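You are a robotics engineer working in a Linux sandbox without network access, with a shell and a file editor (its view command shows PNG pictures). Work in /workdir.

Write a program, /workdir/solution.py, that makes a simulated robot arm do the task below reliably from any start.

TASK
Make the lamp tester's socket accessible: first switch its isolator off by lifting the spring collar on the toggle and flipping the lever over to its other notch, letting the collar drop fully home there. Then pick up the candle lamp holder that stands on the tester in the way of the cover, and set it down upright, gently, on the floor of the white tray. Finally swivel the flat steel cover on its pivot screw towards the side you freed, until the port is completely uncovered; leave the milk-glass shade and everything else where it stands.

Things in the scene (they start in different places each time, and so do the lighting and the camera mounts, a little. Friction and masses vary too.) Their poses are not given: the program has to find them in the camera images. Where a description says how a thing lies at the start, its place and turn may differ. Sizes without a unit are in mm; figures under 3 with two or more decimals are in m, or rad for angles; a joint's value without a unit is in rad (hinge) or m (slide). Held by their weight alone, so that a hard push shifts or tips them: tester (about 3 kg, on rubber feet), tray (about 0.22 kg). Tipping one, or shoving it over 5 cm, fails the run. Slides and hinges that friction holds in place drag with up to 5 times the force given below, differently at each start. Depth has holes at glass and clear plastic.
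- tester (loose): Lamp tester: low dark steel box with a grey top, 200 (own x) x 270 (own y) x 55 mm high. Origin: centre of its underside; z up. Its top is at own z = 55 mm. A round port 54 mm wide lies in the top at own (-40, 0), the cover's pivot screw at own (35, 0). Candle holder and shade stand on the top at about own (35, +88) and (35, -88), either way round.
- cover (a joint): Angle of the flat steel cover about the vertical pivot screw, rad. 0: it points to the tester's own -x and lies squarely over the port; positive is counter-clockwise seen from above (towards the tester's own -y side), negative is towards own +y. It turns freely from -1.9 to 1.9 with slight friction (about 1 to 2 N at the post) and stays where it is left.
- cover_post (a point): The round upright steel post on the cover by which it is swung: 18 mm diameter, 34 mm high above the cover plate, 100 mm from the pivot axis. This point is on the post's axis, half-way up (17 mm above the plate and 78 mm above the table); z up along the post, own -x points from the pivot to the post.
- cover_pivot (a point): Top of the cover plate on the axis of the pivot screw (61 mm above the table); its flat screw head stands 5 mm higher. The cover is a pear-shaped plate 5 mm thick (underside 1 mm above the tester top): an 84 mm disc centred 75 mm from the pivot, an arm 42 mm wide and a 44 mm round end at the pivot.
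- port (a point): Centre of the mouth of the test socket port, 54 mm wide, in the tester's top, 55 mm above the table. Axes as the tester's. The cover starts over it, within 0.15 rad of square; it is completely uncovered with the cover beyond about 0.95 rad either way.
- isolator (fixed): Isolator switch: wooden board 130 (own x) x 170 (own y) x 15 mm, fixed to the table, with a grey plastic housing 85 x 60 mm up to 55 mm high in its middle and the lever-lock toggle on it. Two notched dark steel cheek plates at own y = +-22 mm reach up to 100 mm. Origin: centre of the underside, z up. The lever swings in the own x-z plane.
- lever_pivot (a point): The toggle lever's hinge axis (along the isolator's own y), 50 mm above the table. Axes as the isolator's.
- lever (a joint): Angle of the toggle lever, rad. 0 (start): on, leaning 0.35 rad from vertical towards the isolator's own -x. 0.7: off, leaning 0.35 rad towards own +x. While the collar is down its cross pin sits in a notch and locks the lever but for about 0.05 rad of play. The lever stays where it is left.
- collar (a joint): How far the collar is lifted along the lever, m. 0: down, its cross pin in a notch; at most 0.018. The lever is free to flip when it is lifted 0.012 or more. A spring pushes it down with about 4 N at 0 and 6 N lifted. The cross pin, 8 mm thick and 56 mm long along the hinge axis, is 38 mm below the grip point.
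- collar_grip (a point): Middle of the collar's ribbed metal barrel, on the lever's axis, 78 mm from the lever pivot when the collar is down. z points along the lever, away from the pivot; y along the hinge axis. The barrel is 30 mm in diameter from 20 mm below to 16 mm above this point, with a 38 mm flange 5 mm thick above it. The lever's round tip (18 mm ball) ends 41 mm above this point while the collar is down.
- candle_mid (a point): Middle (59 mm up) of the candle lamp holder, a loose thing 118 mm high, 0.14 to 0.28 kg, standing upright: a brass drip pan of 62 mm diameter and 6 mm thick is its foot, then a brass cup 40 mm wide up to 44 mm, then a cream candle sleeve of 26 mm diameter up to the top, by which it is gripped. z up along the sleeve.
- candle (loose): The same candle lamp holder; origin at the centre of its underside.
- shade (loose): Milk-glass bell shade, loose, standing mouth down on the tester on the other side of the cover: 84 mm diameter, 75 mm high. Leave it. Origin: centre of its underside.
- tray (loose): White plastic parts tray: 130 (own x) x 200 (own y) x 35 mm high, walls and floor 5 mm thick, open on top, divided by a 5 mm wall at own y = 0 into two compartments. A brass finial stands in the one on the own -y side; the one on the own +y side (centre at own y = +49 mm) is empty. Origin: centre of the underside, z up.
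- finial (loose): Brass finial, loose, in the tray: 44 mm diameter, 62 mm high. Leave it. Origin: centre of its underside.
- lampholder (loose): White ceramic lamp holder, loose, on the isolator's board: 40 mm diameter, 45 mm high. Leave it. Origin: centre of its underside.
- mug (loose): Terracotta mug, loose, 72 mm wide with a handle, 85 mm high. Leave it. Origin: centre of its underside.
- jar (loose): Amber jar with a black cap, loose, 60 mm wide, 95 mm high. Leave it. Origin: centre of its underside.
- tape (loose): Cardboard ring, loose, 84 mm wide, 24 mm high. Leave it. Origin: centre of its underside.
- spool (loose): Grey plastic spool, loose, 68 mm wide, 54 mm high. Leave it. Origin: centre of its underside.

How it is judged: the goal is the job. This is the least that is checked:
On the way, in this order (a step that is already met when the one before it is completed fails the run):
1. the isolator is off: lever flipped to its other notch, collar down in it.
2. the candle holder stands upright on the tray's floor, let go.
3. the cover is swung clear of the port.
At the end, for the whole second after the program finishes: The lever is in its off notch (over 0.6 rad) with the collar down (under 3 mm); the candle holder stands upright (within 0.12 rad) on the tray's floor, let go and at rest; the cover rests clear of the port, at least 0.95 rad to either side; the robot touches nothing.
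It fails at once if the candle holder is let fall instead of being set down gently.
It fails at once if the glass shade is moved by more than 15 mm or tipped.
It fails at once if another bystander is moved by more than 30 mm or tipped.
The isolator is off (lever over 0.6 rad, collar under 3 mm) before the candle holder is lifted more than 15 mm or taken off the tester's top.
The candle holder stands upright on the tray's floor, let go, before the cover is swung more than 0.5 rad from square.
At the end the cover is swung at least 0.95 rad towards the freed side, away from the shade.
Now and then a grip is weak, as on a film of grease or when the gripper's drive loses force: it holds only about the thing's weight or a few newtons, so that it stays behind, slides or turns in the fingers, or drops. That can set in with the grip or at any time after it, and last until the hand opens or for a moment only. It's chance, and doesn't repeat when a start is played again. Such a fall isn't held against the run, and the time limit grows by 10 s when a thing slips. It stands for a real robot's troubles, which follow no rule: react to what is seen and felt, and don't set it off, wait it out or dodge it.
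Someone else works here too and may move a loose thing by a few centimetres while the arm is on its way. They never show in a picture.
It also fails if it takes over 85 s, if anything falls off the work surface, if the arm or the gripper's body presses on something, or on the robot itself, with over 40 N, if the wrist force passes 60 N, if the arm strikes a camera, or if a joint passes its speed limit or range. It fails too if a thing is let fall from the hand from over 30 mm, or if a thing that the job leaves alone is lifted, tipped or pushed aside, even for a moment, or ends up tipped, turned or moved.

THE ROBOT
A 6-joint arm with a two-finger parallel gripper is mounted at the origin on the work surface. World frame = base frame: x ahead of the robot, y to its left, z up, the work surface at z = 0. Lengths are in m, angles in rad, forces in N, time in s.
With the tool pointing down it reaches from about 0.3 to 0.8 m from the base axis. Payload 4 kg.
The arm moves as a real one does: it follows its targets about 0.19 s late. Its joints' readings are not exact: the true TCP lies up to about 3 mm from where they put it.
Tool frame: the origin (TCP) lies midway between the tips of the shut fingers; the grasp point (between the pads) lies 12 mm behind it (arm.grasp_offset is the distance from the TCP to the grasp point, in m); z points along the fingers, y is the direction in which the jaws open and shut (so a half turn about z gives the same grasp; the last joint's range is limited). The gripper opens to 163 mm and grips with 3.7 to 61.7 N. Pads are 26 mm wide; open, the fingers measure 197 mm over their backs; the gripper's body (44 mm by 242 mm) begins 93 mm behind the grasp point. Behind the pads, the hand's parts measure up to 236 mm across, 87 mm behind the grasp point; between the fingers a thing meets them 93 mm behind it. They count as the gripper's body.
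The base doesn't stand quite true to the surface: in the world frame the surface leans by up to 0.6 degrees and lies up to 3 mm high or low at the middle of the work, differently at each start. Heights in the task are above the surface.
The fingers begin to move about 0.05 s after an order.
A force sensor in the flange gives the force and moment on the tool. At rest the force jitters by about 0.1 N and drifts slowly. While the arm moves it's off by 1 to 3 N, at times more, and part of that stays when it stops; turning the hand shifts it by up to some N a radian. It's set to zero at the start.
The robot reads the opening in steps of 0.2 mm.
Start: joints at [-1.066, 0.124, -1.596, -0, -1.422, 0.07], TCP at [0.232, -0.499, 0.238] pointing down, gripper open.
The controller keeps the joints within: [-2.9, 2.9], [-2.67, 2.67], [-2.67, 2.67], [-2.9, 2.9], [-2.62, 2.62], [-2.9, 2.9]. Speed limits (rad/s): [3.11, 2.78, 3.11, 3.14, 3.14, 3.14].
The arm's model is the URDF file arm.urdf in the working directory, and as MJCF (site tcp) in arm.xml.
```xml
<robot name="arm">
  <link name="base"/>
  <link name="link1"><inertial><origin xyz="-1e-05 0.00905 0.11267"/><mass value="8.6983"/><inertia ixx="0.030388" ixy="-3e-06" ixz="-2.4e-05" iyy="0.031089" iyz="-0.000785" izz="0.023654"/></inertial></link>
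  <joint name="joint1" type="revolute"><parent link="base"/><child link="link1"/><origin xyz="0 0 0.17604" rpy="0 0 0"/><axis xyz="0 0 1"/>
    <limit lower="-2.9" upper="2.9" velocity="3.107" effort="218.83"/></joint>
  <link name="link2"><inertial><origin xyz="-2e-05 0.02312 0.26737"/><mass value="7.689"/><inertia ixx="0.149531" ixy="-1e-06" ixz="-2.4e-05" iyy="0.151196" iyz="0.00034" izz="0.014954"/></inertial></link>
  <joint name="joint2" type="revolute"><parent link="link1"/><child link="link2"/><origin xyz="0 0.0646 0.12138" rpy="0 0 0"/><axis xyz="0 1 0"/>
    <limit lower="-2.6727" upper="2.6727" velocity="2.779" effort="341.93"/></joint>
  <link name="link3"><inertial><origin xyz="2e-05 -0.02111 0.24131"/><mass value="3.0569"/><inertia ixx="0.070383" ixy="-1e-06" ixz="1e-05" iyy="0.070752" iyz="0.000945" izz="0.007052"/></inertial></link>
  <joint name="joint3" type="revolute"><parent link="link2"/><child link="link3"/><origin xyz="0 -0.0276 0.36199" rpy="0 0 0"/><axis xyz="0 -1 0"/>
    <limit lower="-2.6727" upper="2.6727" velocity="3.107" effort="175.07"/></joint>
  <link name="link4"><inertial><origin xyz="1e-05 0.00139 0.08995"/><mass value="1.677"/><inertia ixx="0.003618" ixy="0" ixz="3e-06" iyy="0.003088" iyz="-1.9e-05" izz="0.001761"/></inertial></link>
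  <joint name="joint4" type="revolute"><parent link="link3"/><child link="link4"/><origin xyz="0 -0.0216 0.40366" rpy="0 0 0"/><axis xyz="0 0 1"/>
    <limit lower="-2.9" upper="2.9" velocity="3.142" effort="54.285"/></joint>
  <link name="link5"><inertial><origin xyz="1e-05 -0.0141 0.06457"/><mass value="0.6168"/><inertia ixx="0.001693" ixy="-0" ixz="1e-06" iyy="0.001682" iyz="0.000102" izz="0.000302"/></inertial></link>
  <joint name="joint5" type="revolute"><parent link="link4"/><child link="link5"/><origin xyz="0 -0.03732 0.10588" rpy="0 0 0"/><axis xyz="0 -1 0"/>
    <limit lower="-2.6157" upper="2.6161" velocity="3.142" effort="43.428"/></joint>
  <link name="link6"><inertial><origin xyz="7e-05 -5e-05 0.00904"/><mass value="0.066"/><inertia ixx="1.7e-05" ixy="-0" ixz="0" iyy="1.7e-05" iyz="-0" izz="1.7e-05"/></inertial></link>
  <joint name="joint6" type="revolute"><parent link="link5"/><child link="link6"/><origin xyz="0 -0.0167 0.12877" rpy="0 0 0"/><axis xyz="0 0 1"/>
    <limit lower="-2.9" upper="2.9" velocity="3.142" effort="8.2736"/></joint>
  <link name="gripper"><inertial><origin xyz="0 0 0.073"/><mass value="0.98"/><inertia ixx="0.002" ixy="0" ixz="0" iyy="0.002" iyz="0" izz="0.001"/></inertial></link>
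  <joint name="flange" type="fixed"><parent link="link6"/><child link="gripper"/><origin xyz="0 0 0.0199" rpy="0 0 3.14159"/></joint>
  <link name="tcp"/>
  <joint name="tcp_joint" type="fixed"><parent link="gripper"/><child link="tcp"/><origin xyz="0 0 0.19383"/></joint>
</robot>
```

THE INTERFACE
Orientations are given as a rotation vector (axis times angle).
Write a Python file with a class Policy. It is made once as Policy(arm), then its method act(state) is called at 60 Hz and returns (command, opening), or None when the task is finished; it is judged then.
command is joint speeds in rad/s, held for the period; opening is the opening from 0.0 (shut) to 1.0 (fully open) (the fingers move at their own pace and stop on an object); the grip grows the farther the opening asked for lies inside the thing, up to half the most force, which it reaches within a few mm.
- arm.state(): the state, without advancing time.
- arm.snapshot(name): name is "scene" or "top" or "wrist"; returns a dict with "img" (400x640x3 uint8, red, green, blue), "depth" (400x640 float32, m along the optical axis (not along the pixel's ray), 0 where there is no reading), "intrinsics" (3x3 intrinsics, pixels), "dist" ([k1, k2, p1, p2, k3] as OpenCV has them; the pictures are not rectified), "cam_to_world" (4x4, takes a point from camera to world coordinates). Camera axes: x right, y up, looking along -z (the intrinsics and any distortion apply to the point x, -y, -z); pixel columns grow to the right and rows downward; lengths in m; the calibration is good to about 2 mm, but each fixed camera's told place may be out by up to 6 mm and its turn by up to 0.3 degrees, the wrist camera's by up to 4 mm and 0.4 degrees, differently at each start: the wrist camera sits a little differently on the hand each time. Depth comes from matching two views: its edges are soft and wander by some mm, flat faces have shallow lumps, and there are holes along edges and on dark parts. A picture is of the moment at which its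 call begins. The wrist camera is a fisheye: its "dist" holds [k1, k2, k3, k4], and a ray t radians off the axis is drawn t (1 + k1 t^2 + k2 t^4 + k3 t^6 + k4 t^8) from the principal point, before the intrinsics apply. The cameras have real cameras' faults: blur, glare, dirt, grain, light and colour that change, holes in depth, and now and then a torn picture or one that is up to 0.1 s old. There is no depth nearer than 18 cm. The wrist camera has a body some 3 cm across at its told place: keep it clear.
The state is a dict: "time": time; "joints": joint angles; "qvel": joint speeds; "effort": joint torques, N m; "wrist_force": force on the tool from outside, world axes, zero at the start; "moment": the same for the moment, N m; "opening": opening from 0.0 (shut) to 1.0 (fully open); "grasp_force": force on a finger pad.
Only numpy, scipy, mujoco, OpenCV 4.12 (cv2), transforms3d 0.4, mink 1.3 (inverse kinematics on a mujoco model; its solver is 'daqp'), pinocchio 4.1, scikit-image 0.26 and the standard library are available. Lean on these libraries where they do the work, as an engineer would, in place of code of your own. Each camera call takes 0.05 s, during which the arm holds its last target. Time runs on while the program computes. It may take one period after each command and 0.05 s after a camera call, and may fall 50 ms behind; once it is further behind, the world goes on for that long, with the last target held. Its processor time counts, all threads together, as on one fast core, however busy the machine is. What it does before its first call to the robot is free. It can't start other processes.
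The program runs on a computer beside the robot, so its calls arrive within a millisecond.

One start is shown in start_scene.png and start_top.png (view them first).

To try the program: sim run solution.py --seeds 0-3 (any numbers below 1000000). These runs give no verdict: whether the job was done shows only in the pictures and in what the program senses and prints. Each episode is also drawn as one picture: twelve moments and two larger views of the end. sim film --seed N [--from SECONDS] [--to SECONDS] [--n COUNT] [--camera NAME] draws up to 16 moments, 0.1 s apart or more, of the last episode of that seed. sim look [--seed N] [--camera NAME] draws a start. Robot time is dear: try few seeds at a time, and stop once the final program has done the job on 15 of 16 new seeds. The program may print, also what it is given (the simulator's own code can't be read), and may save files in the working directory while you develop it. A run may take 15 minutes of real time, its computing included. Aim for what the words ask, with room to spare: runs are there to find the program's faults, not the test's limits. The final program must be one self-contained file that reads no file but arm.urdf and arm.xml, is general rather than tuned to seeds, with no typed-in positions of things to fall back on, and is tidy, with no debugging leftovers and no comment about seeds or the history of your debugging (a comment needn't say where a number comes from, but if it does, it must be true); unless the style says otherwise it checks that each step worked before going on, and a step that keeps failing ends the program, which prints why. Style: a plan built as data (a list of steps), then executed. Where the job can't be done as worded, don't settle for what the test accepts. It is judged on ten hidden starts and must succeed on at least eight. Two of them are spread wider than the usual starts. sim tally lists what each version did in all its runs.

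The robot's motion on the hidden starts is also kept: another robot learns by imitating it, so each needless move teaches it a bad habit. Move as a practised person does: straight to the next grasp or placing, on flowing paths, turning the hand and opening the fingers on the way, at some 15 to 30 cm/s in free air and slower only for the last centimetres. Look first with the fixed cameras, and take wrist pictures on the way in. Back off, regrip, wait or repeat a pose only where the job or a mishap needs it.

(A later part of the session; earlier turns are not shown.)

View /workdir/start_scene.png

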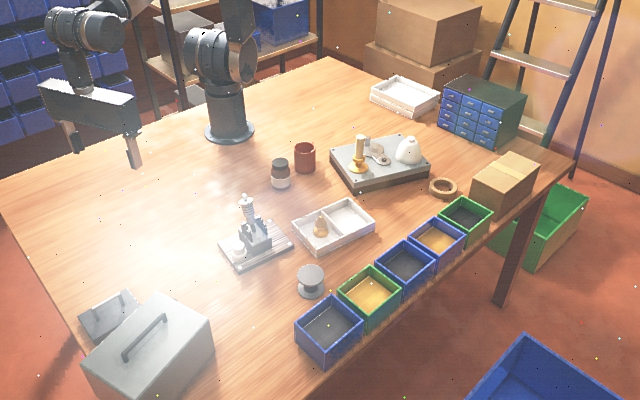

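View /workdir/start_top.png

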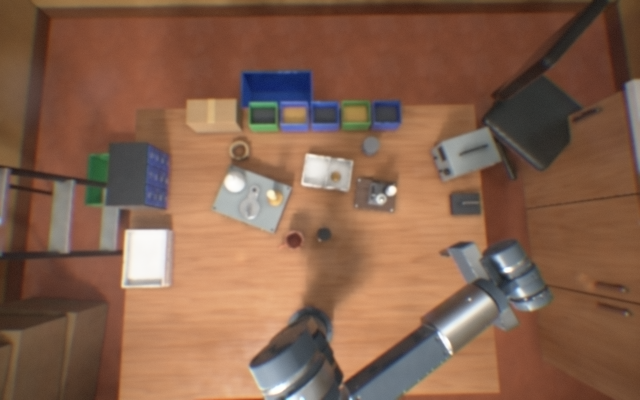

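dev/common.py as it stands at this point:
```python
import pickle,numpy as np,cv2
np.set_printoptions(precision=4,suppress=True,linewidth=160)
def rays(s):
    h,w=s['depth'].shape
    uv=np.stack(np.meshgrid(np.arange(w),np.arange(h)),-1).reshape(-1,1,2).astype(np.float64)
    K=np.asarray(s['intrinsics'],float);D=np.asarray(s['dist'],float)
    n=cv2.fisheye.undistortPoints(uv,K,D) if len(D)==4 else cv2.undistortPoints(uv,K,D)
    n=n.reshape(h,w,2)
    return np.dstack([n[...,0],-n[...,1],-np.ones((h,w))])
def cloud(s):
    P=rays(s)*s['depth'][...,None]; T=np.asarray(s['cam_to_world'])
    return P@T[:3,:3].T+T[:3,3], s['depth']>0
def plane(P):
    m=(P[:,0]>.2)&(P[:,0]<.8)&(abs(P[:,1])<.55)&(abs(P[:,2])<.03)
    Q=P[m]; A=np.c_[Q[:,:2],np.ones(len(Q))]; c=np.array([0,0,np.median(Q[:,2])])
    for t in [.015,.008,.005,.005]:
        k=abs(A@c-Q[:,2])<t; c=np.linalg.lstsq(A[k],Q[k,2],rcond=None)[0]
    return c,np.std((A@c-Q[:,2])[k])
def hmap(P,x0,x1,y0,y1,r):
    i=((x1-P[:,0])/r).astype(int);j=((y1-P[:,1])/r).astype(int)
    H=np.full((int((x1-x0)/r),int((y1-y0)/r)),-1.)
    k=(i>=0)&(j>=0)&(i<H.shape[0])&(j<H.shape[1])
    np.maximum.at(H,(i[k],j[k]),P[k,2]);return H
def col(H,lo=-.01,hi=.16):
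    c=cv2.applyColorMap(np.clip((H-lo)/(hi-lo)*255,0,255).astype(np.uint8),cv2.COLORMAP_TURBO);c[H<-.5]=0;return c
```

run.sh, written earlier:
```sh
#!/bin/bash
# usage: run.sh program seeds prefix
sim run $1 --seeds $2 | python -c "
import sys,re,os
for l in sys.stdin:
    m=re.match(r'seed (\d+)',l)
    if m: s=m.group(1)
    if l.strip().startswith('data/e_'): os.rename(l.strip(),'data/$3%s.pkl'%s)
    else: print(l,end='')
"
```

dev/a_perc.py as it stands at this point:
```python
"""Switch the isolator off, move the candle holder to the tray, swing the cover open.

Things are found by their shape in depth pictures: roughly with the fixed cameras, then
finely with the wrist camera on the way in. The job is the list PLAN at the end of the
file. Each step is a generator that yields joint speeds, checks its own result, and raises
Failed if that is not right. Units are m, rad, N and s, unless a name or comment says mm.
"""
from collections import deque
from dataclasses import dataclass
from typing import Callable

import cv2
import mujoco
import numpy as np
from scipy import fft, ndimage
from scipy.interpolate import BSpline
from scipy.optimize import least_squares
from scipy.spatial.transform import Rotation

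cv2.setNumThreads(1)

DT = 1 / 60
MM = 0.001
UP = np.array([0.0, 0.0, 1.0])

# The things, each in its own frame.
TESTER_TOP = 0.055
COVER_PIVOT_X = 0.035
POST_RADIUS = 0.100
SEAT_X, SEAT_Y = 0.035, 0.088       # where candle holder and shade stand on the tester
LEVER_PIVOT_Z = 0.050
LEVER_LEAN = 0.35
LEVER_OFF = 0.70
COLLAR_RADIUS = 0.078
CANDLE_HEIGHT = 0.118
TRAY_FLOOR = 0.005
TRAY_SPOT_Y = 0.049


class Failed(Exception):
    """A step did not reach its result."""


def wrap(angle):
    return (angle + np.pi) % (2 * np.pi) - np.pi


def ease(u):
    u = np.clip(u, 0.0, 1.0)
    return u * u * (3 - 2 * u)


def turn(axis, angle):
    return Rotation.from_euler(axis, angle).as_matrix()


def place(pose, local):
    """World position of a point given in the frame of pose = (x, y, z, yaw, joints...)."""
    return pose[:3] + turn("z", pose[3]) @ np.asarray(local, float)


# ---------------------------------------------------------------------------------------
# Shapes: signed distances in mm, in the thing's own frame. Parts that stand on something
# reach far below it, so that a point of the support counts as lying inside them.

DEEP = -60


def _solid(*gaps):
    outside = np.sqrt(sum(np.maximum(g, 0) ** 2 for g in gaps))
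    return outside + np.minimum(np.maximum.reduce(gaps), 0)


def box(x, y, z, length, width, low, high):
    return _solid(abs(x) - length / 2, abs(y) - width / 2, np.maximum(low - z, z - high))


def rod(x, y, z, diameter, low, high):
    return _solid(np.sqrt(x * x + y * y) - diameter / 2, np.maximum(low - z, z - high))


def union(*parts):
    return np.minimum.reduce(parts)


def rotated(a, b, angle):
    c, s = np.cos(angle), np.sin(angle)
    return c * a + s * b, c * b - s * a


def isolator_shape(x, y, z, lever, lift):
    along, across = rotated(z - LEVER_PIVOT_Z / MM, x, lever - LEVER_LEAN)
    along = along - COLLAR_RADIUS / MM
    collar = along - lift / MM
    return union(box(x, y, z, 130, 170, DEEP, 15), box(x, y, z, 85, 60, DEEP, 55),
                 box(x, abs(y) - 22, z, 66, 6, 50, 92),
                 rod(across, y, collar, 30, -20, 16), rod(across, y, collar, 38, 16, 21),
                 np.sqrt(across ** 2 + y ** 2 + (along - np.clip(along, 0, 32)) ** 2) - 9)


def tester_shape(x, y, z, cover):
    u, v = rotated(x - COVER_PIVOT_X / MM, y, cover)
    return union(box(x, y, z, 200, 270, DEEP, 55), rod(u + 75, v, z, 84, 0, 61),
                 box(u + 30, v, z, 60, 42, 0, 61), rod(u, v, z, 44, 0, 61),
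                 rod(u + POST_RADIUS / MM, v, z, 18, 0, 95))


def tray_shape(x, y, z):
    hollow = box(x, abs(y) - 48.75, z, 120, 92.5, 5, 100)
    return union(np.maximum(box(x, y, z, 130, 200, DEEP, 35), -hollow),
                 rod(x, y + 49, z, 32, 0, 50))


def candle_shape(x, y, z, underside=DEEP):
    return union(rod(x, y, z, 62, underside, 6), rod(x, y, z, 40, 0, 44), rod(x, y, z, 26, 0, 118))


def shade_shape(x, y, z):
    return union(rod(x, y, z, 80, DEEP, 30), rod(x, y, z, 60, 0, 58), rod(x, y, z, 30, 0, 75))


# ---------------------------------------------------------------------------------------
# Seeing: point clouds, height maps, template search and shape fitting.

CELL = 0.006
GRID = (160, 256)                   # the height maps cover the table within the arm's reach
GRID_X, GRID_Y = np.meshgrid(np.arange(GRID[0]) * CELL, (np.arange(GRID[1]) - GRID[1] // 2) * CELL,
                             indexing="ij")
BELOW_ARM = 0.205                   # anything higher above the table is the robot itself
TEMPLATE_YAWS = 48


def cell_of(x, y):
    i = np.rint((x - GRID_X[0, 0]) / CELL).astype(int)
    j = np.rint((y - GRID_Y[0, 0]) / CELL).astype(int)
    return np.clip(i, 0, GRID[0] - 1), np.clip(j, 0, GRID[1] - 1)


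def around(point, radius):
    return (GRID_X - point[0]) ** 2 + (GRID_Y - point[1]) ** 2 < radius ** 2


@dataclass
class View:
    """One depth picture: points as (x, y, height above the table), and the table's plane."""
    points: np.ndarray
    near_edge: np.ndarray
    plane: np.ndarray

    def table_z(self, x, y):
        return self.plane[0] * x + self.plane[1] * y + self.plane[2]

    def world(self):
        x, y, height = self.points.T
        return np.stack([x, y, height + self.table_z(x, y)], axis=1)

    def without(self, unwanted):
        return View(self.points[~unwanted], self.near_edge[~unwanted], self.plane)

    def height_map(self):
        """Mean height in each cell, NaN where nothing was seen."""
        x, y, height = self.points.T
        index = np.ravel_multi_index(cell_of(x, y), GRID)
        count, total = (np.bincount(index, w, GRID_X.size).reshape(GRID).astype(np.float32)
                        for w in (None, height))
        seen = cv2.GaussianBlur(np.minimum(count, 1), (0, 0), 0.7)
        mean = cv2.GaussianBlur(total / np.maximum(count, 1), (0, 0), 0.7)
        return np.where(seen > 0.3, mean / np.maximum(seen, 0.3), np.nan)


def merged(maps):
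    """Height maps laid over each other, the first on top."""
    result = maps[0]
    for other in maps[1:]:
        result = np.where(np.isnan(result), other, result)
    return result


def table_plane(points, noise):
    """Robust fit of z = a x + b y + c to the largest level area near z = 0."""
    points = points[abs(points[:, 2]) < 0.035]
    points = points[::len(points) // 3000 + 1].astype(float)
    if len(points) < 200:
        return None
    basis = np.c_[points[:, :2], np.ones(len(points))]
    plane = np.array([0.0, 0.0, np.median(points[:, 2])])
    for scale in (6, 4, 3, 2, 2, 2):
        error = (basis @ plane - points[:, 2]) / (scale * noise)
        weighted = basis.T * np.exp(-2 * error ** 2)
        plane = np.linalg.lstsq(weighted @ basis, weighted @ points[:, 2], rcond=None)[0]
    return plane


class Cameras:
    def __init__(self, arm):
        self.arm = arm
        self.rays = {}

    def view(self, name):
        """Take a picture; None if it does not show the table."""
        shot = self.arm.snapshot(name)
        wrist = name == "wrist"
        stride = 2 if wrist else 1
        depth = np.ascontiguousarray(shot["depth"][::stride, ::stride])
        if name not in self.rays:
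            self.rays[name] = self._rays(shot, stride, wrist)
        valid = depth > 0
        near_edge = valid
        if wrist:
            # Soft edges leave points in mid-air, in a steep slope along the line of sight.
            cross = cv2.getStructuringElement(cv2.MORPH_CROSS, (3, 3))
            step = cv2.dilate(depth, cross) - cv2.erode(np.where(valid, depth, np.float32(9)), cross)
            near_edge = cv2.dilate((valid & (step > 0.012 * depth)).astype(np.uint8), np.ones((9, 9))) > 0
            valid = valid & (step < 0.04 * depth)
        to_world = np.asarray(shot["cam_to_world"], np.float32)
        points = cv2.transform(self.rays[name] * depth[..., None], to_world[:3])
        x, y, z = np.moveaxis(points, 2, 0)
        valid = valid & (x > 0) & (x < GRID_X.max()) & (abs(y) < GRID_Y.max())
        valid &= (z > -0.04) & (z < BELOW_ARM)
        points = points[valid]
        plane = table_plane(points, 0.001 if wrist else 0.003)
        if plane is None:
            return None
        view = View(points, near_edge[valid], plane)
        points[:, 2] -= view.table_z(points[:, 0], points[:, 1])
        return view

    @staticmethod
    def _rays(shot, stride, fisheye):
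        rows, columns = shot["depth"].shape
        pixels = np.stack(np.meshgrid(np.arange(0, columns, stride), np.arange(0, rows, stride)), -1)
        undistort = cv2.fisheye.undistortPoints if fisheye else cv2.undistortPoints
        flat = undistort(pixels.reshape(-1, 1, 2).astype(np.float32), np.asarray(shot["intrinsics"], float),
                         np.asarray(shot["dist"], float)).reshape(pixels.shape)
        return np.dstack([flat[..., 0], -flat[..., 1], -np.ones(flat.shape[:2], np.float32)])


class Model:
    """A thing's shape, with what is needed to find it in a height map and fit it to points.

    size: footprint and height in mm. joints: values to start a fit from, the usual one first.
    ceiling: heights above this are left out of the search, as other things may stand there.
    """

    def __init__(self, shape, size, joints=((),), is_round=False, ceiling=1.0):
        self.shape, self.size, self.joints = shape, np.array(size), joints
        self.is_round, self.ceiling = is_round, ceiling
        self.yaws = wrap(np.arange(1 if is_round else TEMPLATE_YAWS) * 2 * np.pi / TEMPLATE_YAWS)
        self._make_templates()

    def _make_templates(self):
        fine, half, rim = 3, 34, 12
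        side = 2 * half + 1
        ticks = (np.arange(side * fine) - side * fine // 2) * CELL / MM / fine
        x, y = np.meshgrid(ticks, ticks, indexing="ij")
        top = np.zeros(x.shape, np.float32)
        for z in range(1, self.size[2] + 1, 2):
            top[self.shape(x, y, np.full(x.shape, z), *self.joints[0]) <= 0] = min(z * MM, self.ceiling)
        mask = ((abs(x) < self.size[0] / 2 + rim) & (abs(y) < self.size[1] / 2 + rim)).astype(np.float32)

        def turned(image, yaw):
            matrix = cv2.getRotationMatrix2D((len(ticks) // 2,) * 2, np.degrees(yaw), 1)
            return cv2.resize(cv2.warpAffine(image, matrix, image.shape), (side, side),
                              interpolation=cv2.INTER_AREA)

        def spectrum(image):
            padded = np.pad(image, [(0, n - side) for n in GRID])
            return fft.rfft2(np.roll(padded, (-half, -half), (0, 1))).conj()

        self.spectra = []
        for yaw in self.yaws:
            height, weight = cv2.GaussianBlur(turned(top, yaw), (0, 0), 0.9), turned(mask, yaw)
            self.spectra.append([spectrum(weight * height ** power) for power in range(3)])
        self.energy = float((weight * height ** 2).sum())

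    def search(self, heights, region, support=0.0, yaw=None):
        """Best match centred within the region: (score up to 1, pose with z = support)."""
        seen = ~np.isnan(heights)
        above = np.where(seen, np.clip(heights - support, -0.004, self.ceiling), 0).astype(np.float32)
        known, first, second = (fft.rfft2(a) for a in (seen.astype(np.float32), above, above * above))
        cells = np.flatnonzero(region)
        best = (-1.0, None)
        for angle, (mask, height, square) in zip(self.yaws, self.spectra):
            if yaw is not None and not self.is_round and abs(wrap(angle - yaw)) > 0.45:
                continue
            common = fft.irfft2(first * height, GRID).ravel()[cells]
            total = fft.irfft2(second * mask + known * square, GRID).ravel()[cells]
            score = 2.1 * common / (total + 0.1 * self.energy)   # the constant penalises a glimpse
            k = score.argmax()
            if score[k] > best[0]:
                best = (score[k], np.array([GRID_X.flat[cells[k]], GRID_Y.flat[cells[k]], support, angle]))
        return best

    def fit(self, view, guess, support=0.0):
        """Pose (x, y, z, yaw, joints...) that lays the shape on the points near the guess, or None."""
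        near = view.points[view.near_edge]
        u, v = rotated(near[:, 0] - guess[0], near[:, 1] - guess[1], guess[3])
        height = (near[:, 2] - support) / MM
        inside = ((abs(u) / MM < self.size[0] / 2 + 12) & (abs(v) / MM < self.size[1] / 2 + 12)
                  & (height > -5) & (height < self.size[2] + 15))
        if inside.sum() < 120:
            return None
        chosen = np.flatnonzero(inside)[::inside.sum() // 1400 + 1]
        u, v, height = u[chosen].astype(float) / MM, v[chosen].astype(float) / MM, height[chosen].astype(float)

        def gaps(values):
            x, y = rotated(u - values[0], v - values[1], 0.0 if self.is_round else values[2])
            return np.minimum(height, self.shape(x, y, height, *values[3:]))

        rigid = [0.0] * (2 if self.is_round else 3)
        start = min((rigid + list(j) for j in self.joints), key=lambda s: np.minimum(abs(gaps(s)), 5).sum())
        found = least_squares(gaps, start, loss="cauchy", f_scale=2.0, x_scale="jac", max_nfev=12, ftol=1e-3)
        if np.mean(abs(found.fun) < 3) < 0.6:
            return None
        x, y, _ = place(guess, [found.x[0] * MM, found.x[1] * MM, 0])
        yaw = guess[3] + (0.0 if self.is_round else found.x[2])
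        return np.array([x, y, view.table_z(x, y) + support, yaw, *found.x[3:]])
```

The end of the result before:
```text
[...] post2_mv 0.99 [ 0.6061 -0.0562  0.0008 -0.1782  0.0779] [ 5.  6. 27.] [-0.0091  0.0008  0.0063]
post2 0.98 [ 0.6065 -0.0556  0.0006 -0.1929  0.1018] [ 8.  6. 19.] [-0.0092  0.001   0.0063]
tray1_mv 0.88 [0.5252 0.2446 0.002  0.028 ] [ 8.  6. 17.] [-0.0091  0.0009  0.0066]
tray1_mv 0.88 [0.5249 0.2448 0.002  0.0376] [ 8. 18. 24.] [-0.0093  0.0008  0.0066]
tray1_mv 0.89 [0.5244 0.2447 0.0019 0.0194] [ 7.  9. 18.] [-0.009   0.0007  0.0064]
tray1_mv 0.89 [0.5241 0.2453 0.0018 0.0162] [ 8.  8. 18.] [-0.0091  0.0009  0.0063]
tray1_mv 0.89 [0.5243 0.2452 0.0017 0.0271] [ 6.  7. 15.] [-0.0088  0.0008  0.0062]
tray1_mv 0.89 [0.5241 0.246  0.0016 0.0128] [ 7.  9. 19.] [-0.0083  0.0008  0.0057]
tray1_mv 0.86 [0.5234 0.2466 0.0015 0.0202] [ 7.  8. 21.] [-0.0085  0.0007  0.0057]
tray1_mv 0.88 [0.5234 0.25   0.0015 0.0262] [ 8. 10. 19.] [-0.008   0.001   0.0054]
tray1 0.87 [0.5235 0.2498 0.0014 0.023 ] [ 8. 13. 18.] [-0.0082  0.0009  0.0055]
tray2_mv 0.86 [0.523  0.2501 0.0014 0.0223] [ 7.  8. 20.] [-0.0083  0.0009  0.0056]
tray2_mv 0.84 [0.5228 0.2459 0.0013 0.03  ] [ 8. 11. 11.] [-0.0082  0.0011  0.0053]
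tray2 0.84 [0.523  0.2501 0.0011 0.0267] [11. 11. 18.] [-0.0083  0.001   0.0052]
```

```bash
cd /workdir; cat > dev/b_mot.py <<'E'

class Track:
    """Where a thing is believed to be. A new pose is believed once two pictures agree on it,
    which passes over torn and late pictures but follows a thing that has been moved."""

    def __init__(self, model, pose, support=0.0, fixed=False, tolerance=0.004):
        self.model, self.support, self.fixed, self.tolerance = model, support, fixed, tolerance
        self.pose = np.r_[pose[:4], model.joints[0]]
        self.confirmed = False
        self.restart()

    def restart(self):
        self.fits = deque(maxlen=4)
        self.settled = False

    def measure(self, view):
        if view is None:
            return None
        guess = self.pose[:4]
        if not (self.fixed and self.confirmed):
            score, guess = self.model.search(view.height_map(), around(guess, 0.08), self.support, guess[3])
            if score < self.model.least_score:
                return None
        return self.model.fit(view, guess, self.support)

    def update(self, view):
        fit = self.measure(view)
        if fit is None:
            return
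        fit[3] = self.pose[3] + wrap(fit[3] - self.pose[3])
        self.fits.append(fit)
        agreeing = [f for f in self.fits if np.linalg.norm(f[:3] - fit[:3]) < self.tolerance]
        self.settled = len(agreeing) >= 2
        if self.settled or not self.confirmed:
            self.pose = np.mean(agreeing, axis=0)
        self.confirmed |= self.settled


# ---------------------------------------------------------------------------------------
# Moving

DOWN = np.diag([1.0, -1.0, -1.0])   # tool pointing down, wrist camera on the +x side
FULL_GAP = 0.163
JOINT_RANGE = np.array([2.9, 2.67, 2.67, 2.9, 2.62, 2.9])
JOINT_SPEED = 2.2
CRUISE = 0.28
ACCELERATION = 0.7
BRAKING = 0.22
TURN_RATE = 1.4
LOOK_RANGE = 0.30                   # wrist pictures begin this far from the goal
LOOK_PERIOD = 0.22
BUMP_FORCE = 14.0

# Points on the underside of the hand, in the tool frame: fingers, body and wrist camera.
HAND = np.array([[0, y, 0] for y in (-0.04, 0, 0.04)]
                + [[x, y, -0.099] for x in (-0.022, 0.022) for y in np.linspace(-0.121, 0.121, 7)]
                + [[0.085, 0.005, -0.155]])


def hand_pose(yaw, lean=0.0):
    """Tool rotation for a hand at this yaw, leaning towards the yaw's +x."""
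    return turn("z", yaw) @ turn("y", lean) @ DOWN


def facing_out(yaw, position):
    """0 or pi: the half turn to add to yaw so that the wrist camera is away from the base."""
    return 0.0 if np.cos(yaw - np.arctan2(position[1], position[0])) > 0 else np.pi


class Kinematics:
    def __init__(self):
        self.model = mujoco.MjModel.from_xml_path("arm.xml")
        self.data = mujoco.MjData(self.model)
        self.site = self.model.site("tcp").id

    def forward(self, joints):
        self.data.qpos[:] = joints
        mujoco.mj_kinematics(self.model, self.data)
        return self.data.site_xpos[self.site].copy(), self.data.site_xmat[self.site].reshape(3, 3).copy()

    def inverse(self, joints, position, rotation, rounds=2):
        jacobian = np.zeros((6, 6))
        for _ in range(rounds):
            now, turned = self.forward(joints)
            mujoco.mj_comPos(self.model, self.data)
            mujoco.mj_jacSite(self.model, self.data, jacobian[:3], jacobian[3:], self.site)
            error = np.r_[position - now, Rotation.from_matrix(rotation @ turned.T).as_rotvec()]
            change = jacobian.T @ np.linalg.solve(jacobian @ jacobian.T + 1e-4 * np.eye(6), error)
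            joints = joints + change / max(1.0, abs(change).max() / 0.3)
        return np.clip(joints, 0.03 - JOINT_RANGE, JOINT_RANGE - 0.03)

    def reaches(self, position, rotation):
        """Whether the pose can be had well clear of the joints' ends and of singular poses."""
        joints = np.array([np.arctan2(position[1], position[0]), 0.1, -1.6, 0.0, -1.4, 0.0])
        joints = self.inverse(joints, position, rotation, rounds=20)
        return (np.linalg.norm(self.forward(joints)[0] - position) < MM and joints[2] < -0.5
                and joints[4] < -0.3 and (abs(joints) < JOINT_RANGE - 0.15).all())


class Obstacles:
    """How high things stand on the table, widened by the error of the fixed cameras."""

    def __init__(self, heights):
        self.heights = np.nan_to_num(heights)
        self._widen()

    def _widen(self):
        self.wide = cv2.dilate(self.heights, cv2.getStructuringElement(cv2.MORPH_ELLIPSE, (9, 9)))

    def mark(self, point, radius, height):
        self.heights[around(point, radius)] = height
        self._widen()

    def clearance(self, points):
        return (points[..., 2] - self.wide[cell_of(points[..., 0], points[..., 1])]).min(axis=-1)


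class Route:
    """A rounded path over the obstacles that ends in a straight run along `back` to the goal."""

    MARGIN = 0.03

    def __init__(self, start, rotation, heading, goal, goal_rotation, back, lead, obstacles, load):
        self.rotation = rotation
        self.turning = Rotation.from_matrix(goal_rotation @ rotation.T).as_rotvec()
        hover = goal + lead * back
        outline = np.vstack([HAND, load])
        samples = 60
        basis = BSpline.design_matrix(np.linspace(0, 4, samples), [0, 0, 0, 1, 2, 3, 4, 4, 4], 2).toarray()
        rises = (0.03, 0.05, 0.075, 0.1, 0.13, 0.17, 0.22)
        curves = []
        for first in rises if heading is not None else (0.0, *rises):
            for last in (0.0, *rises):
                a, b = start + first * (UP if heading is None else heading), hover + last * back
                span = np.linalg.norm(b - a)
                if last == 0 and (a - hover) @ back < 0.6 * span:
                    continue
                bend = (b - a) * min(1 / 3, 0.12 / max(span, MM))
                curve = basis @ np.array([start, a, a + bend, b - bend, b, hover])
                curves.append((self._lengths(curve), curve))
        curves.sort(key=lambda item: item[0][-1])
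        for lengths, curve in curves:
            turned = Rotation.from_rotvec(ease(lengths / lengths[-1])[:, None] * self.turning).as_matrix()
            points = curve[:, None] + (turned @ rotation @ outline.T).transpose(0, 2, 1)
            from_end = np.minimum(lengths, lengths[-1] - lengths)
            if (obstacles.clearance(points) > np.minimum(self.MARGIN, 0.8 * from_end - 0.02)).all():
                break
        self.arc = max(lengths[-1], MM)
        self.length = self.arc + lead
        curve = np.vstack([curve, goal])
        self.s = np.linspace(0, self.length, max(int(self.length / 0.004), 8))
        self.points = np.stack([np.interp(self.s, self._lengths(curve), c) for c in curve.T], axis=1)
        self.limits = self._speed_limits()

    @staticmethod
    def _lengths(curve):
        return np.r_[0, np.cumsum(np.linalg.norm(np.diff(curve, axis=0), axis=1))]

    def _speed_limits(self):
        bend = ndimage.gaussian_filter1d(np.gradient(self.points, self.s, axis=0), 2, axis=0, order=1)
        curvature = np.linalg.norm(bend, axis=1) / self.s[1]
        twist = np.linalg.norm(self.turning) * np.gradient(ease(self.s / self.arc), self.s)
        limits = np.minimum.reduce([np.sqrt(1.2 / (curvature + 1e-6)), TURN_RATE / (twist + 1e-6),
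                                    np.sqrt(2 * BRAKING * (self.length - self.s)) + 0.012])
        limits = np.minimum(limits, CRUISE)
        for k in range(len(limits) - 2, -1, -1):
            limits[k] = min(limits[k], np.sqrt(limits[k + 1] ** 2 + 2 * ACCELERATION * self.s[1]))
        return limits

    def at(self, s):
        """Position, rotation and speed limit after a distance s."""
        position = np.array([np.interp(s, self.s, c) for c in self.points.T])
        turned = Rotation.from_rotvec(ease(s / self.arc) * self.turning).as_matrix()
        return position, turned @ self.rotation, np.interp(s, self.s, self.limits)


class Robot:
    """Motions of the arm. Each is a generator that yields one period's joint speeds."""

    def __init__(self, arm):
        self.arm = arm
        self.kinematics = Kinematics()
        self.cameras = Cameras(arm)
        self.obstacles = None
        self.state = None
        self.gap = FULL_GAP                 # the opening asked for
        self.heading, self.speed = UP, 0.0
        self.forces = deque(maxlen=30)
        self.zero = np.zeros(3)

    def sense(self, state):
        if self.state is None:
            self.joints = np.array(state["joints"], float)
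            self.position, self.rotation = self.kinematics.forward(self.joints)   # the targets
        self.state = state
        self.tcp, self.tcp_rotation = self.kinematics.forward(state["joints"])    # as measured
        self.forces.append(np.array(state["wrist_force"], float))

    @property
    def time(self):
        return self.state["time"]

    @property
    def opening(self):
        return self.state["opening"] * FULL_GAP

    def mean_force(self, periods):
        return np.mean(list(self.forces)[-periods:], axis=0)

    def tare(self):
        self.zero = self.mean_force(8)

    @property
    def force(self):
        return self.mean_force(3) - self.zero

    def step(self, position, rotation):
        """Joint speeds that bring the target to this pose in one period."""
        change = self.kinematics.inverse(self.joints, position, rotation) - self.joints
        change /= max(1.0, abs(change).max() / (JOINT_SPEED * DT))
        self.joints = self.joints + change
        shift = position - self.position
        self.speed = np.linalg.norm(shift) / DT
        if self.speed > 0.01:
            self.heading = shift / (self.speed * DT)
        self.position, self.rotation = np.array(position), rotation
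        return change / DT

    def hold(self):
        return self.step(self.position, self.rotation)

    def settle(self, within=0.008):
        """Let the arm catch up with its target, until the TCP is slower than `within`."""
        for _ in range(40):
            before = self.tcp
            yield self.hold()
            if np.linalg.norm(self.tcp - before) < within * DT:
                return

    def yielding(self, deadband, rotation=None):
        """One period's give to the force beyond a deadband for each tool axis."""
        rotation = self.rotation if rotation is None else rotation
        force = rotation.T @ self.force
        excess = np.sign(force) * np.maximum(abs(force) - deadband, 0)
        return rotation @ np.clip(0.0006 * excess, -0.015, 0.015) * DT

    def approach(self, goal, lead, track, look, load=np.zeros((0, 3)), back=None):
        """Go to goal(), a (position, rotation) that `look` keeps correcting on the way in.
        The last `lead` is run straight, and entered only once the track has settled."""
        planned, planned_rotation = goal()
        back = -planned_rotation[:, 2] if back is None else back
        heading = self.heading if self.speed > 0.03 and self.heading[2] > 0.5 else None
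        route = Route(self.position, self.rotation, heading, planned, planned_rotation, back, lead,
                      self.obstacles, load)
        track.restart()
        s, speed = 0.0, self.speed
        correction, drift = np.zeros(6), np.zeros(6)
        last_look, waited = -np.inf, 0.0
        while True:
            position, rotation = goal()
            wanted = np.r_[position - planned, Rotation.from_matrix(rotation @ planned_rotation.T).as_rotvec()]
            drift += (64 * (wanted - correction) - 16 * drift) * DT
            correction += drift * DT
            behind = np.linalg.norm((wanted - correction)[:3])
            if s >= route.length and behind < 0.0005:
                return
            limit = route.at(s)[2]
            if s <= route.arc and not (track.settled and behind < 0.008):
                limit = min(limit, np.sqrt(2 * ACCELERATION * max(route.arc - s - 0.004, 0)))
                waited += DT * (limit == 0)
                if waited > 1.2:
                    raise Failed("the wrist camera cannot make it out")
            elif behind > 0.012:
                raise Failed("it was moved at the last moment")
            speed = min(speed + ACCELERATION * DT, max(limit, speed - 3 * ACCELERATION * DT))
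            s = min(s + speed * DT, route.length)
            on_route, turned, _ = route.at(s)
            share = ease(s / route.arc) * correction
            yield self.step(on_route + share[:3], Rotation.from_rotvec(share[3:]).as_matrix() @ turned)
            if np.linalg.norm(self.mean_force(3) - self.mean_force(30)) > BUMP_FORCE:
                self.give_up_target()
                raise Failed("the hand bumped into something")
            distance = np.linalg.norm(self.tcp - position)
            wanted_look = 0.75 * lead < distance < LOOK_RANGE
            if look(wanted_look and self.time - last_look > LOOK_PERIOD):
                last_look = self.time

    def give_up_target(self):
        """Stop pushing on: make the target the place where the arm is."""
        self.joints_behind = None
        self.position, self.rotation, self.speed = self.tcp, self.tcp_rotation, 0.0

    def close_on(self, width, squeeze, deadband):
        """Shut the fingers on a thing, letting the hand centre itself on it."""
        self.gap = min(self.gap, width + 0.010)
        yield from self.settle()
        self.tare()
        held = 0
        for _ in range(240):
            sideways = np.linalg.norm((self.rotation.T @ self.force)[:2])
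            if sideways < 3 * deadband and self.opening < self.gap + 0.004 + squeeze:
                self.gap = max(self.gap - 0.03 * DT, width - squeeze)
            yield self.step(self.position + self.yielding([deadband, deadband, 8.0]), self.rotation)
            held = held + 1 if self.gap <= width - squeeze and sideways < 2.5 * deadband else 0
            if held > 7:
                break
        if not width - 0.009 < self.opening < width + 0.004:
            raise Failed(f"the fingers closed to {self.opening / MM:.0f} mm")

    def open_to(self, gap, clear):
        """Open the fingers, and go on as soon as they are `clear` apart."""
        self.gap = gap
        for _ in range(60):
            yield self.hold()
            if self.opening > clear:
                return

    def leave(self, distance, direction=UP, top_speed=0.18):
        """Move off until the arm has covered the distance; it is still moving at the end."""
        start = self.tcp
        for _ in range(180):
            if (self.tcp - start) @ direction > distance:
                return
            speed = min(self.speed + ACCELERATION * DT, top_speed)
            yield self.step(self.position + speed * DT * direction, self.rotation)

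    def halt(self):
        while self.speed > 0.001:
            speed = max(self.speed - ACCELERATION * DT, 0)
            yield self.step(self.position + speed * DT * self.heading, self.rotation)

E
cat > dev/c_job.py <<'E'

# ---------------------------------------------------------------------------------------
# The job

FLANGE_WIDTH, SLEEVE_WIDTH, POST_WIDTH = 0.038, 0.026, 0.018
COLLAR_LIFT = 0.016
CANDLE_GRIP = 0.056                 # fingertips above the candle holder's underside
POST_GRIP = 0.072                   # fingertips above the table
COVER_OPEN = 1.30


class Job:
    """What is known of the scene, and the steps of the plan."""

    def __init__(self, robot):
        self.robot = robot
        self.models = {
            "isolator": Model(isolator_shape, (130, 170, 165), 0.75,
                              joints=[(a, h) for a in np.linspace(0, LEVER_OFF, 6) for h in (0, 0.013)]),
            "tester": Model(tester_shape, (200, 270, 95), 0.85, ceiling=0.06,
                            joints=[(a,) for a in sorted(np.arange(-12, 13) * 0.15, key=abs)]),
            "tray": Model(tray_shape, (130, 200, 50), 0.65),
            "candle": Model(candle_shape, (62, 62, 118), 0.75, is_round=True),
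            "shade": Model(shade_shape, (84, 84, 75), 0.75, is_round=True),
        }

    def wrist(self):
        return self.robot.cameras.view("wrist")

    def watching(self, track):
        def look(due):
            if due:
                track.update(self.wrist())
            return due
        return look

    def confirm(self, track, is_right):
        """Check a result with the wrist camera while leaving; a doubtful picture is retaken."""
        fit = None
        for attempt in range(3):
            if attempt:
                yield from self.robot.halt()
                yield self.robot.hold()
            seen = track.measure(self.wrist())
            fit = fit if seen is None else seen
            if seen is not None and is_right(seen):
                return True, seen
        return False, fit

    # Looking

    def survey(self):
        yield self.robot.hold()
        views = [self.robot.cameras.view(name) for name in ("top", "scene")]
        if not any(views):
            raise Failed("the fixed cameras do not show the table")
        heights = merged([view.height_map() for view in views if view])
        free = around((0, 0), 0.85) & ~around((0, 0), 0.25)
        found = {}
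        for name in ("tester", "isolator", "tray"):
            score, found[name] = self.models[name].search(heights, free)
            if score < self.models[name].least_score:
                raise Failed(f"the {name} is not to be seen")
            free &= ~around(found[name], 0.13)
        layouts = []
        for half_turn in (0, np.pi):
            tester = found["tester"] + [0, 0, 0, half_turn]
            for side in (1, -1):
                (a, candle), (b, _) = (
                    self.models[name].search(heights, around(place(tester, [SEAT_X, y, 0]), 0.03), TESTER_TOP)
                    for name, y in (("candle", side * SEAT_Y), ("shade", -side * SEAT_Y)))
                layouts.append((a + b, side, tester, candle))
        _, self.freed_side, tester, candle = max(layouts, key=lambda layout: layout[0])
        self.isolator = Track(self.models["isolator"], found["isolator"], fixed=True)
        self.tester = Track(self.models["tester"], tester)
        self.tray = Track(self.models["tray"], found["tray"], tolerance=0.007)
        self.candle = Track(self.models["candle"], candle, TESTER_TOP)
        self.robot.obstacles = Obstacles(heights)
        self.robot.obstacles.mark(candle, 0.015, TESTER_TOP + CANDLE_HEIGHT)

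    # The isolator

    def collar_pose(self, lever, lift):
        """Tool pose that holds the collar, the jaws along the hinge."""
        pose, lean = self.isolator.pose, lever - LEVER_LEAN
        along = np.array([np.sin(lean), 0, np.cos(lean)])
        position = place(pose, LEVER_PIVOT_Z * UP + (COLLAR_RADIUS + lift) * along)
        return position, hand_pose(pose[3], lean + self.slant) @ turn("z", self.half_turn)

    def grip_collar(self):
        robot, track = self.robot, self.isolator
        self.half_turn = facing_out(track.pose[3], track.pose)
        for self.slant in (0, -0.1, 0.1, -0.2, 0.2, -0.3, 0.3, -0.4):    # hand against lever, if reach asks for it
            if all(robot.kinematics.reaches(position + rise * UP, rotation)
                   for position, rotation in (self.collar_pose(a, 0) for a in (0, LEVER_OFF))
                   for rise in (0, 0.1)):
                break
        else:
            raise Failed("the isolator is out of reach")
        robot.gap = FLANGE_WIDTH + 0.03
        yield from robot.approach(lambda: self.collar_pose(*track.pose[4:]), 0.055, track, self.watching(track))
        yield from robot.close_on(FLANGE_WIDTH, 0.010, 2.0)

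    def flip_lever(self):
        robot = self.robot
        first, first_lift = self.isolator.pose[4:]
        offset = robot.position - self.collar_pose(first, first_lift)[0]
        slip = robot.rotation @ self.collar_pose(first, first_lift)[1].T
        lift_time, swing_time, lower_time = 0.55, 0.4 + 1.2 * abs(LEVER_OFF - first), 0.55
        swing_start = 0.85 * lift_time
        lower_start = swing_start + 0.9 * swing_time
        for t in np.arange(0, lower_start + lower_time + 0.15, DT):
            lever = first + (LEVER_OFF - first) * ease((t - swing_start) / swing_time)
            lift = (first_lift + (COLLAR_LIFT - first_lift) * ease(t / lift_time)
                    - COLLAR_LIFT * ease((t - lower_start) / lower_time))
            position, rotation = self.collar_pose(lever, lift)
            frame = hand_pose(self.isolator.pose[3], lever - LEVER_LEAN)
            offset += robot.yielding([12.0, 5.0, 12.0], frame)
            yield robot.step(position + offset, slip @ rotation)
            if np.linalg.norm(robot.force) > 28:
                robot.give_up_target()
                raise Failed("the lever does not give")
        yield from robot.open_to(FLANGE_WIDTH + 0.03, FLANGE_WIDTH + 0.006)
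        yield from robot.leave(0.05)
        off, seen = yield from self.confirm(self.isolator, lambda fit: fit[4] > 0.62 and fit[5] < 0.003)
        if seen is not None:
            self.isolator.pose[4:] = seen[4:]
        if not off:
            raise Failed("the lever is not home in its off notch")
        robot.obstacles.mark(self.collar_pose(LEVER_OFF, 0.04)[0], 0.02, 0.165)

    # The candle holder

    def clear_yaw(self, position, preferred):
        """The hand's yaw nearest the preferred one at which its body keeps clear of everything."""
        body = HAND[HAND[:, 2] < 0]
        radial = np.arctan2(position[1], position[0])
        yaws = sorted(radial + np.linspace(-1.6, 1.6, 33), key=lambda yaw: abs(wrap(yaw - preferred)))
        return max(yaws, key=lambda yaw: min(
            self.robot.obstacles.clearance(position + body @ hand_pose(yaw).T), 0.02))

    def hand_yaw(self):
        return np.arctan2(self.robot.rotation[1, 0], self.robot.rotation[0, 0])

    def grip_candle(self):
        robot, track = self.robot, self.candle
        tester_yaw = self.tester.pose[3]
        rotation = hand_pose(self.clear_yaw(track.pose[:3] + CANDLE_GRIP * UP,
                                            tester_yaw + facing_out(tester_yaw, track.pose)))
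        robot.gap = SLEEVE_WIDTH + 0.04
        yield from robot.approach(lambda: (track.pose[:3] + CANDLE_GRIP * UP, rotation), 0.08, track,
                                  self.watching(track))
        yield from robot.close_on(SLEEVE_WIDTH, 0.014, 2.0)
        self.hang = robot.tcp[2] - track.pose[2]

    def measure_hang(self, view):
        """How far beyond the fingertips the held candle holder's underside is, or None."""
        robot = self.robot
        x, y, z = ((view.world() - robot.tcp) @ robot.tcp_rotation).T / MM
        on_axis = (x * x + y * y < 28 ** 2) & (z > 0) & (z < 130)
        x, y, z = x[on_axis][::2], y[on_axis][::2], z[on_axis][::2]
        hangs = np.arange(40.0, 125.0)[:, None]
        votes = np.exp(-(candle_shape(x + 0 * hangs, y + 0 * hangs, hangs - z, 0) / 2) ** 2)
        votes = (votes * (hangs - z > 3)).sum(axis=1)
        return hangs[votes.argmax(), 0] * MM if votes.max() - np.median(votes) > 25 else None

    def set_candle_down(self):
        robot, track = self.robot, self.tray
        robot.obstacles.mark(self.candle.pose, 0.045, self.candle.support)
        hangs = deque([self.hang] * 2, maxlen=3)

        def spot():
            return place(track.pose, [0, TRAY_SPOT_Y, TRAY_FLOOR])

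        def look(due):
            if robot.opening < SLEEVE_WIDTH / 2 + 0.002:
                raise Failed("the candle holder slipped out of the fingers")
            view = self.wrist() if due else None
            if view:
                hang = self.measure_hang(view)
                hangs.extend([] if hang is None else [hang])
                self.hang = np.median(hangs)
                x, y, z = ((view.world() - robot.tcp) @ robot.tcp_rotation).T
                track.update(view.without((x * x + y * y < 0.042 ** 2) & (z < self.hang + 0.01)))
            return due

        rotation = hand_pose(self.clear_yaw(spot() + self.hang * UP, self.hand_yaw()))
        ring = np.linspace(0, 2 * np.pi, 7)
        load = np.c_[0.031 * np.cos(ring), 0.031 * np.sin(ring), np.full(7, self.hang)]
        yield from robot.leave(0.004, top_speed=0.1)
        yield from robot.approach(lambda: (spot() + (self.hang + 0.006) * UP, rotation), 0.05, track, look, load)
        yield from self.touch_down(0.014)
        yield from robot.open_to(SLEEVE_WIDTH + 0.03, SLEEVE_WIDTH + 0.008)
        self.candle = Track(self.models["candle"], np.r_[spot(), 0], TRAY_FLOOR)
        robot.obstacles.mark(spot(), 0.015, TRAY_FLOOR + CANDLE_HEIGHT)
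        yield from robot.leave(CANDLE_HEIGHT - self.hang + 0.005)
        standing, _ = yield from self.confirm(self.candle, lambda fit: np.linalg.norm(fit[:2] - spot()[:2]) < 0.018)
        if not standing:
            raise Failed("the candle holder does not stand in the tray")

    def touch_down(self, most):
        """Lower the load slowly until something carries it."""
        robot = self.robot
        lowest = robot.position[2] - most
        robot.tare()
        while robot.force[2] < 2.5:
            if robot.position[2] < lowest:
                raise Failed("the tray's floor is not felt")
            yield robot.step(robot.position - 0.012 * DT * UP, robot.rotation)
        yield robot.step(np.r_[robot.position[:2], robot.tcp[2]], robot.rotation)

    # The cover

    def post_pose(self, cover):
        """Tool pose that holds the post, the jaws along its path."""
        pose = self.tester.pose
        post = [COVER_PIVOT_X - POST_RADIUS * np.cos(cover), -POST_RADIUS * np.sin(cover), POST_GRIP]
        return place(pose, post), hand_pose(pose[3] + cover + self.half_turn)

    def grip_post(self):
        robot, track = self.robot, self.tester
        self.half_turn = facing_out(track.pose[3] - self.freed_side * COVER_OPEN / 4, track.pose)
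        robot.gap = POST_WIDTH + 0.036
        yield from robot.approach(lambda: self.post_pose(track.pose[4]), 0.045, track, self.watching(track))
        yield from robot.close_on(POST_WIDTH, 0.010, 2.0)

    def swing_cover(self):
        robot = self.robot
        first, last = self.tester.pose[4], -self.freed_side * COVER_OPEN
        offset = robot.position - self.post_pose(first)[0]
        duration = 0.4 + 0.9 * abs(last - first)
        for t in np.arange(0, duration + 0.2, DT):
            position, rotation = self.post_pose(first + (last - first) * ease(t / duration))
            offset += robot.yielding([5.0, 18.0, 5.0])
            yield robot.step(position + offset, rotation)
            if np.linalg.norm(robot.force) > 25:
                robot.give_up_target()
                raise Failed("the cover does not give")
        yield from robot.open_to(POST_WIDTH + 0.03, POST_WIDTH + 0.008)
        yield from robot.leave(0.04)
        clear, seen = yield from self.confirm(self.tester, lambda fit: -self.freed_side * fit[4] > 1.1)
        if seen is not None:
            self.tester.pose[4] = seen[4]
        if not clear:
            raise Failed("the port is not uncovered")

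    def rest(self):
        yield from self.robot.halt()
        yield from self.robot.settle()

    def back_off(self):
        robot = self.robot
        if robot.opening < 0.045:
            yield from robot.open_to(robot.opening + 0.03, robot.opening + 0.012)
            yield from robot.leave(0.04)
        yield from robot.halt()


@dataclass
class Step:
    name: str
    action: Callable
    recover: Callable = None        # what to do after a failure,
    resume: str = None              # and the step to go on from
    tries: int = 3


PLAN = [
    Step("look at the table", Job.survey),
    Step("grip the collar", Job.grip_collar, Job.back_off),
    Step("flip the lever", Job.flip_lever, Job.back_off, resume="grip the collar"),
    Step("grip the candle holder", Job.grip_candle, Job.back_off),
    Step("set the candle holder in the tray", Job.set_candle_down, Job.back_off, resume="grip the candle holder"),
    Step("grip the cover's post", Job.grip_post, Job.back_off),
    Step("swing the cover", Job.swing_cover, Job.back_off, resume="grip the cover's post"),
    Step("come to rest", Job.rest),
]


class Policy:
    def __init__(self, arm):
        self.robot = Robot(arm)
        self.job = Job(self.robot)
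        self.motion = self.execute(PLAN)

    def execute(self, plan):
        names = [step.name for step in plan]
        failures = dict.fromkeys(names, 0)
        index = 0
        while index < len(plan):
            step = plan[index]
            try:
                yield from step.action(self.job)
                print(f"{self.robot.time:5.1f} s  done: {step.name}")
                index += 1
            except Failed as reason:
                failures[step.name] += 1
                print(f"{self.robot.time:5.1f} s  failed to {step.name}: {reason}")
                if step.recover:
                    yield from step.recover(self.job)
                if failures[step.name] >= step.tries:
                    print(f"Giving up: could not {step.name} in {step.tries} tries ({reason}).")
                    return
                index = names.index(step.resume or step.name)

    def act(self, state):
        self.robot.sense(state)
        speeds = next(self.motion, None)
        return None if speeds is None else (speeds, self.robot.gap / FULL_GAP)
E
python - <<'E'
s=open('dev/a_perc.py').read()
s=s.replace("def __init__(self, shape, size, joints","def __init__(self, shape, size, least_score, joints").replace("self.is_round, self.ceiling = is_round, ceiling","self.least_score, self.is_round, self.ceiling = least_score, is_round, ceiling")
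open('dev/a_perc.py','w').write(s)
s=open('dev/b_mot.py').read().replace("        self.joints_behind = None\n","")
open('solution.py','w').write(open('dev/a_perc.py').read()+s+open('dev/c_job.py').read())
E
cat > dev/hook.py <<'E'

# ---- dev hooks
import pickle as _pk, time as _tm, os as _os, traceback as _tb
np.set_printoptions(precision=4,suppress=True,linewidth=170)
_P=Policy
class _Arm:
    def __init__(s,arm): s.arm=arm;s.snaps=[];s.pol=None
    def snapshot(s,n):
        d=s.arm.snapshot(n);s.snaps.append((n,s.pol.robot.state,d));return d
_meas=Track.measure;_EV=[]
def _m(self,view):
    r=_meas(self,view);_EV.append((_POL.robot.time,self.model.shape.__name__,None if r is None else r.copy()));return r
Track.measure=_m
class Policy(_P):
    def __init__(s,arm):
        global _POL;_POL=s
        s.a=_Arm(arm);s.a.pol=s;s.log=[];super().__init__(s.a)
        s.dir='data/e_%d'%_tm.time_ns();_os.mkdir(s.dir);print(s.dir);s.n=0;s.f=open(s.dir+'/log.pkl','wb',buffering=0)
    def act(s,st):
        try: r=super().act(st)
        except Exception: print(_tb.format_exc());r=None
        R=s.robot
        _pk.dump((st,R.position.copy(),R.rotation.copy(),R.tcp,R.gap,R.zero,list(_EV),getattr(s.job,'hang',0)),s.f);_EV.clear()
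        while s.a.snaps:
            n,q,d=s.a.snaps.pop(0);_pk.dump((n,q,d),open(s.dir+'/%03d.pkl'%s.n,'wb'));s.n+=1
        return r
E
cat > dev/go.sh <<'E'
#!/bin/bash
cd /workdir; cat solution.py dev/hook.py $2 > dev/logged.py; dev/run.sh dev/logged.py $1 r
E
chmod +x dev/go.sh
cat > dev/show.py <<'E'
from common import *
import sys
def load(s):
    f=open(f'data/r{s}/log.pkl','rb');L=[]
    while True:
        try:L.append(pickle.load(f))
        except EOFError:return L
if __name__=='__main__':
  L=load(sys.argv[1]);a,b,k=float(sys.argv[2]),float(sys.argv[3]),int(sys.argv[4])
  for i,(st,p,R,tcp,gap,z,ev,hang) in enumerate(L):
    if a<=st['time']<=b:
        for e in ev:print('      ',round(e[0],2),*e[1:])
        if k and i%k==0:print('%.2f'%st['time'],(tcp*1000).round(1),((p-tcp)*1000).round(1),'F',(R.T@(st['wrist_force']-z)).round(1),'gap %.1f %.1f gf %.1f hang %.0f'%(gap*1000,st['opening']*163,st['grasp_force'],hang*1000))
E
time dev/go.sh 0
```

```text
seed 0: ran (27.67 s, 0.08 s of it while the program computed)
  peaks (forces smoothed over 0.04 s; joint_speed as a share of its limit): {'wrist_N': 15.12, 'joint_speed': 0.44}
  printed:
      0.0 s  done: look at the table
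      4.5 s  done: grip the collar
      7.5 s  done: flip the lever
     11.6 s  done: grip the candle holder
     18.4 s  done: set the candle holder in the tray
     23.4 s  done: grip the cover's post
     25.8 s  done: swing the cover
     26.4 s  done: come to rest
seed 0 drawn, picture: /workdir/pics/film_17_0.png
1 run

real	1m37.859s
user	0m0.154s
sys	0m0.111s
```

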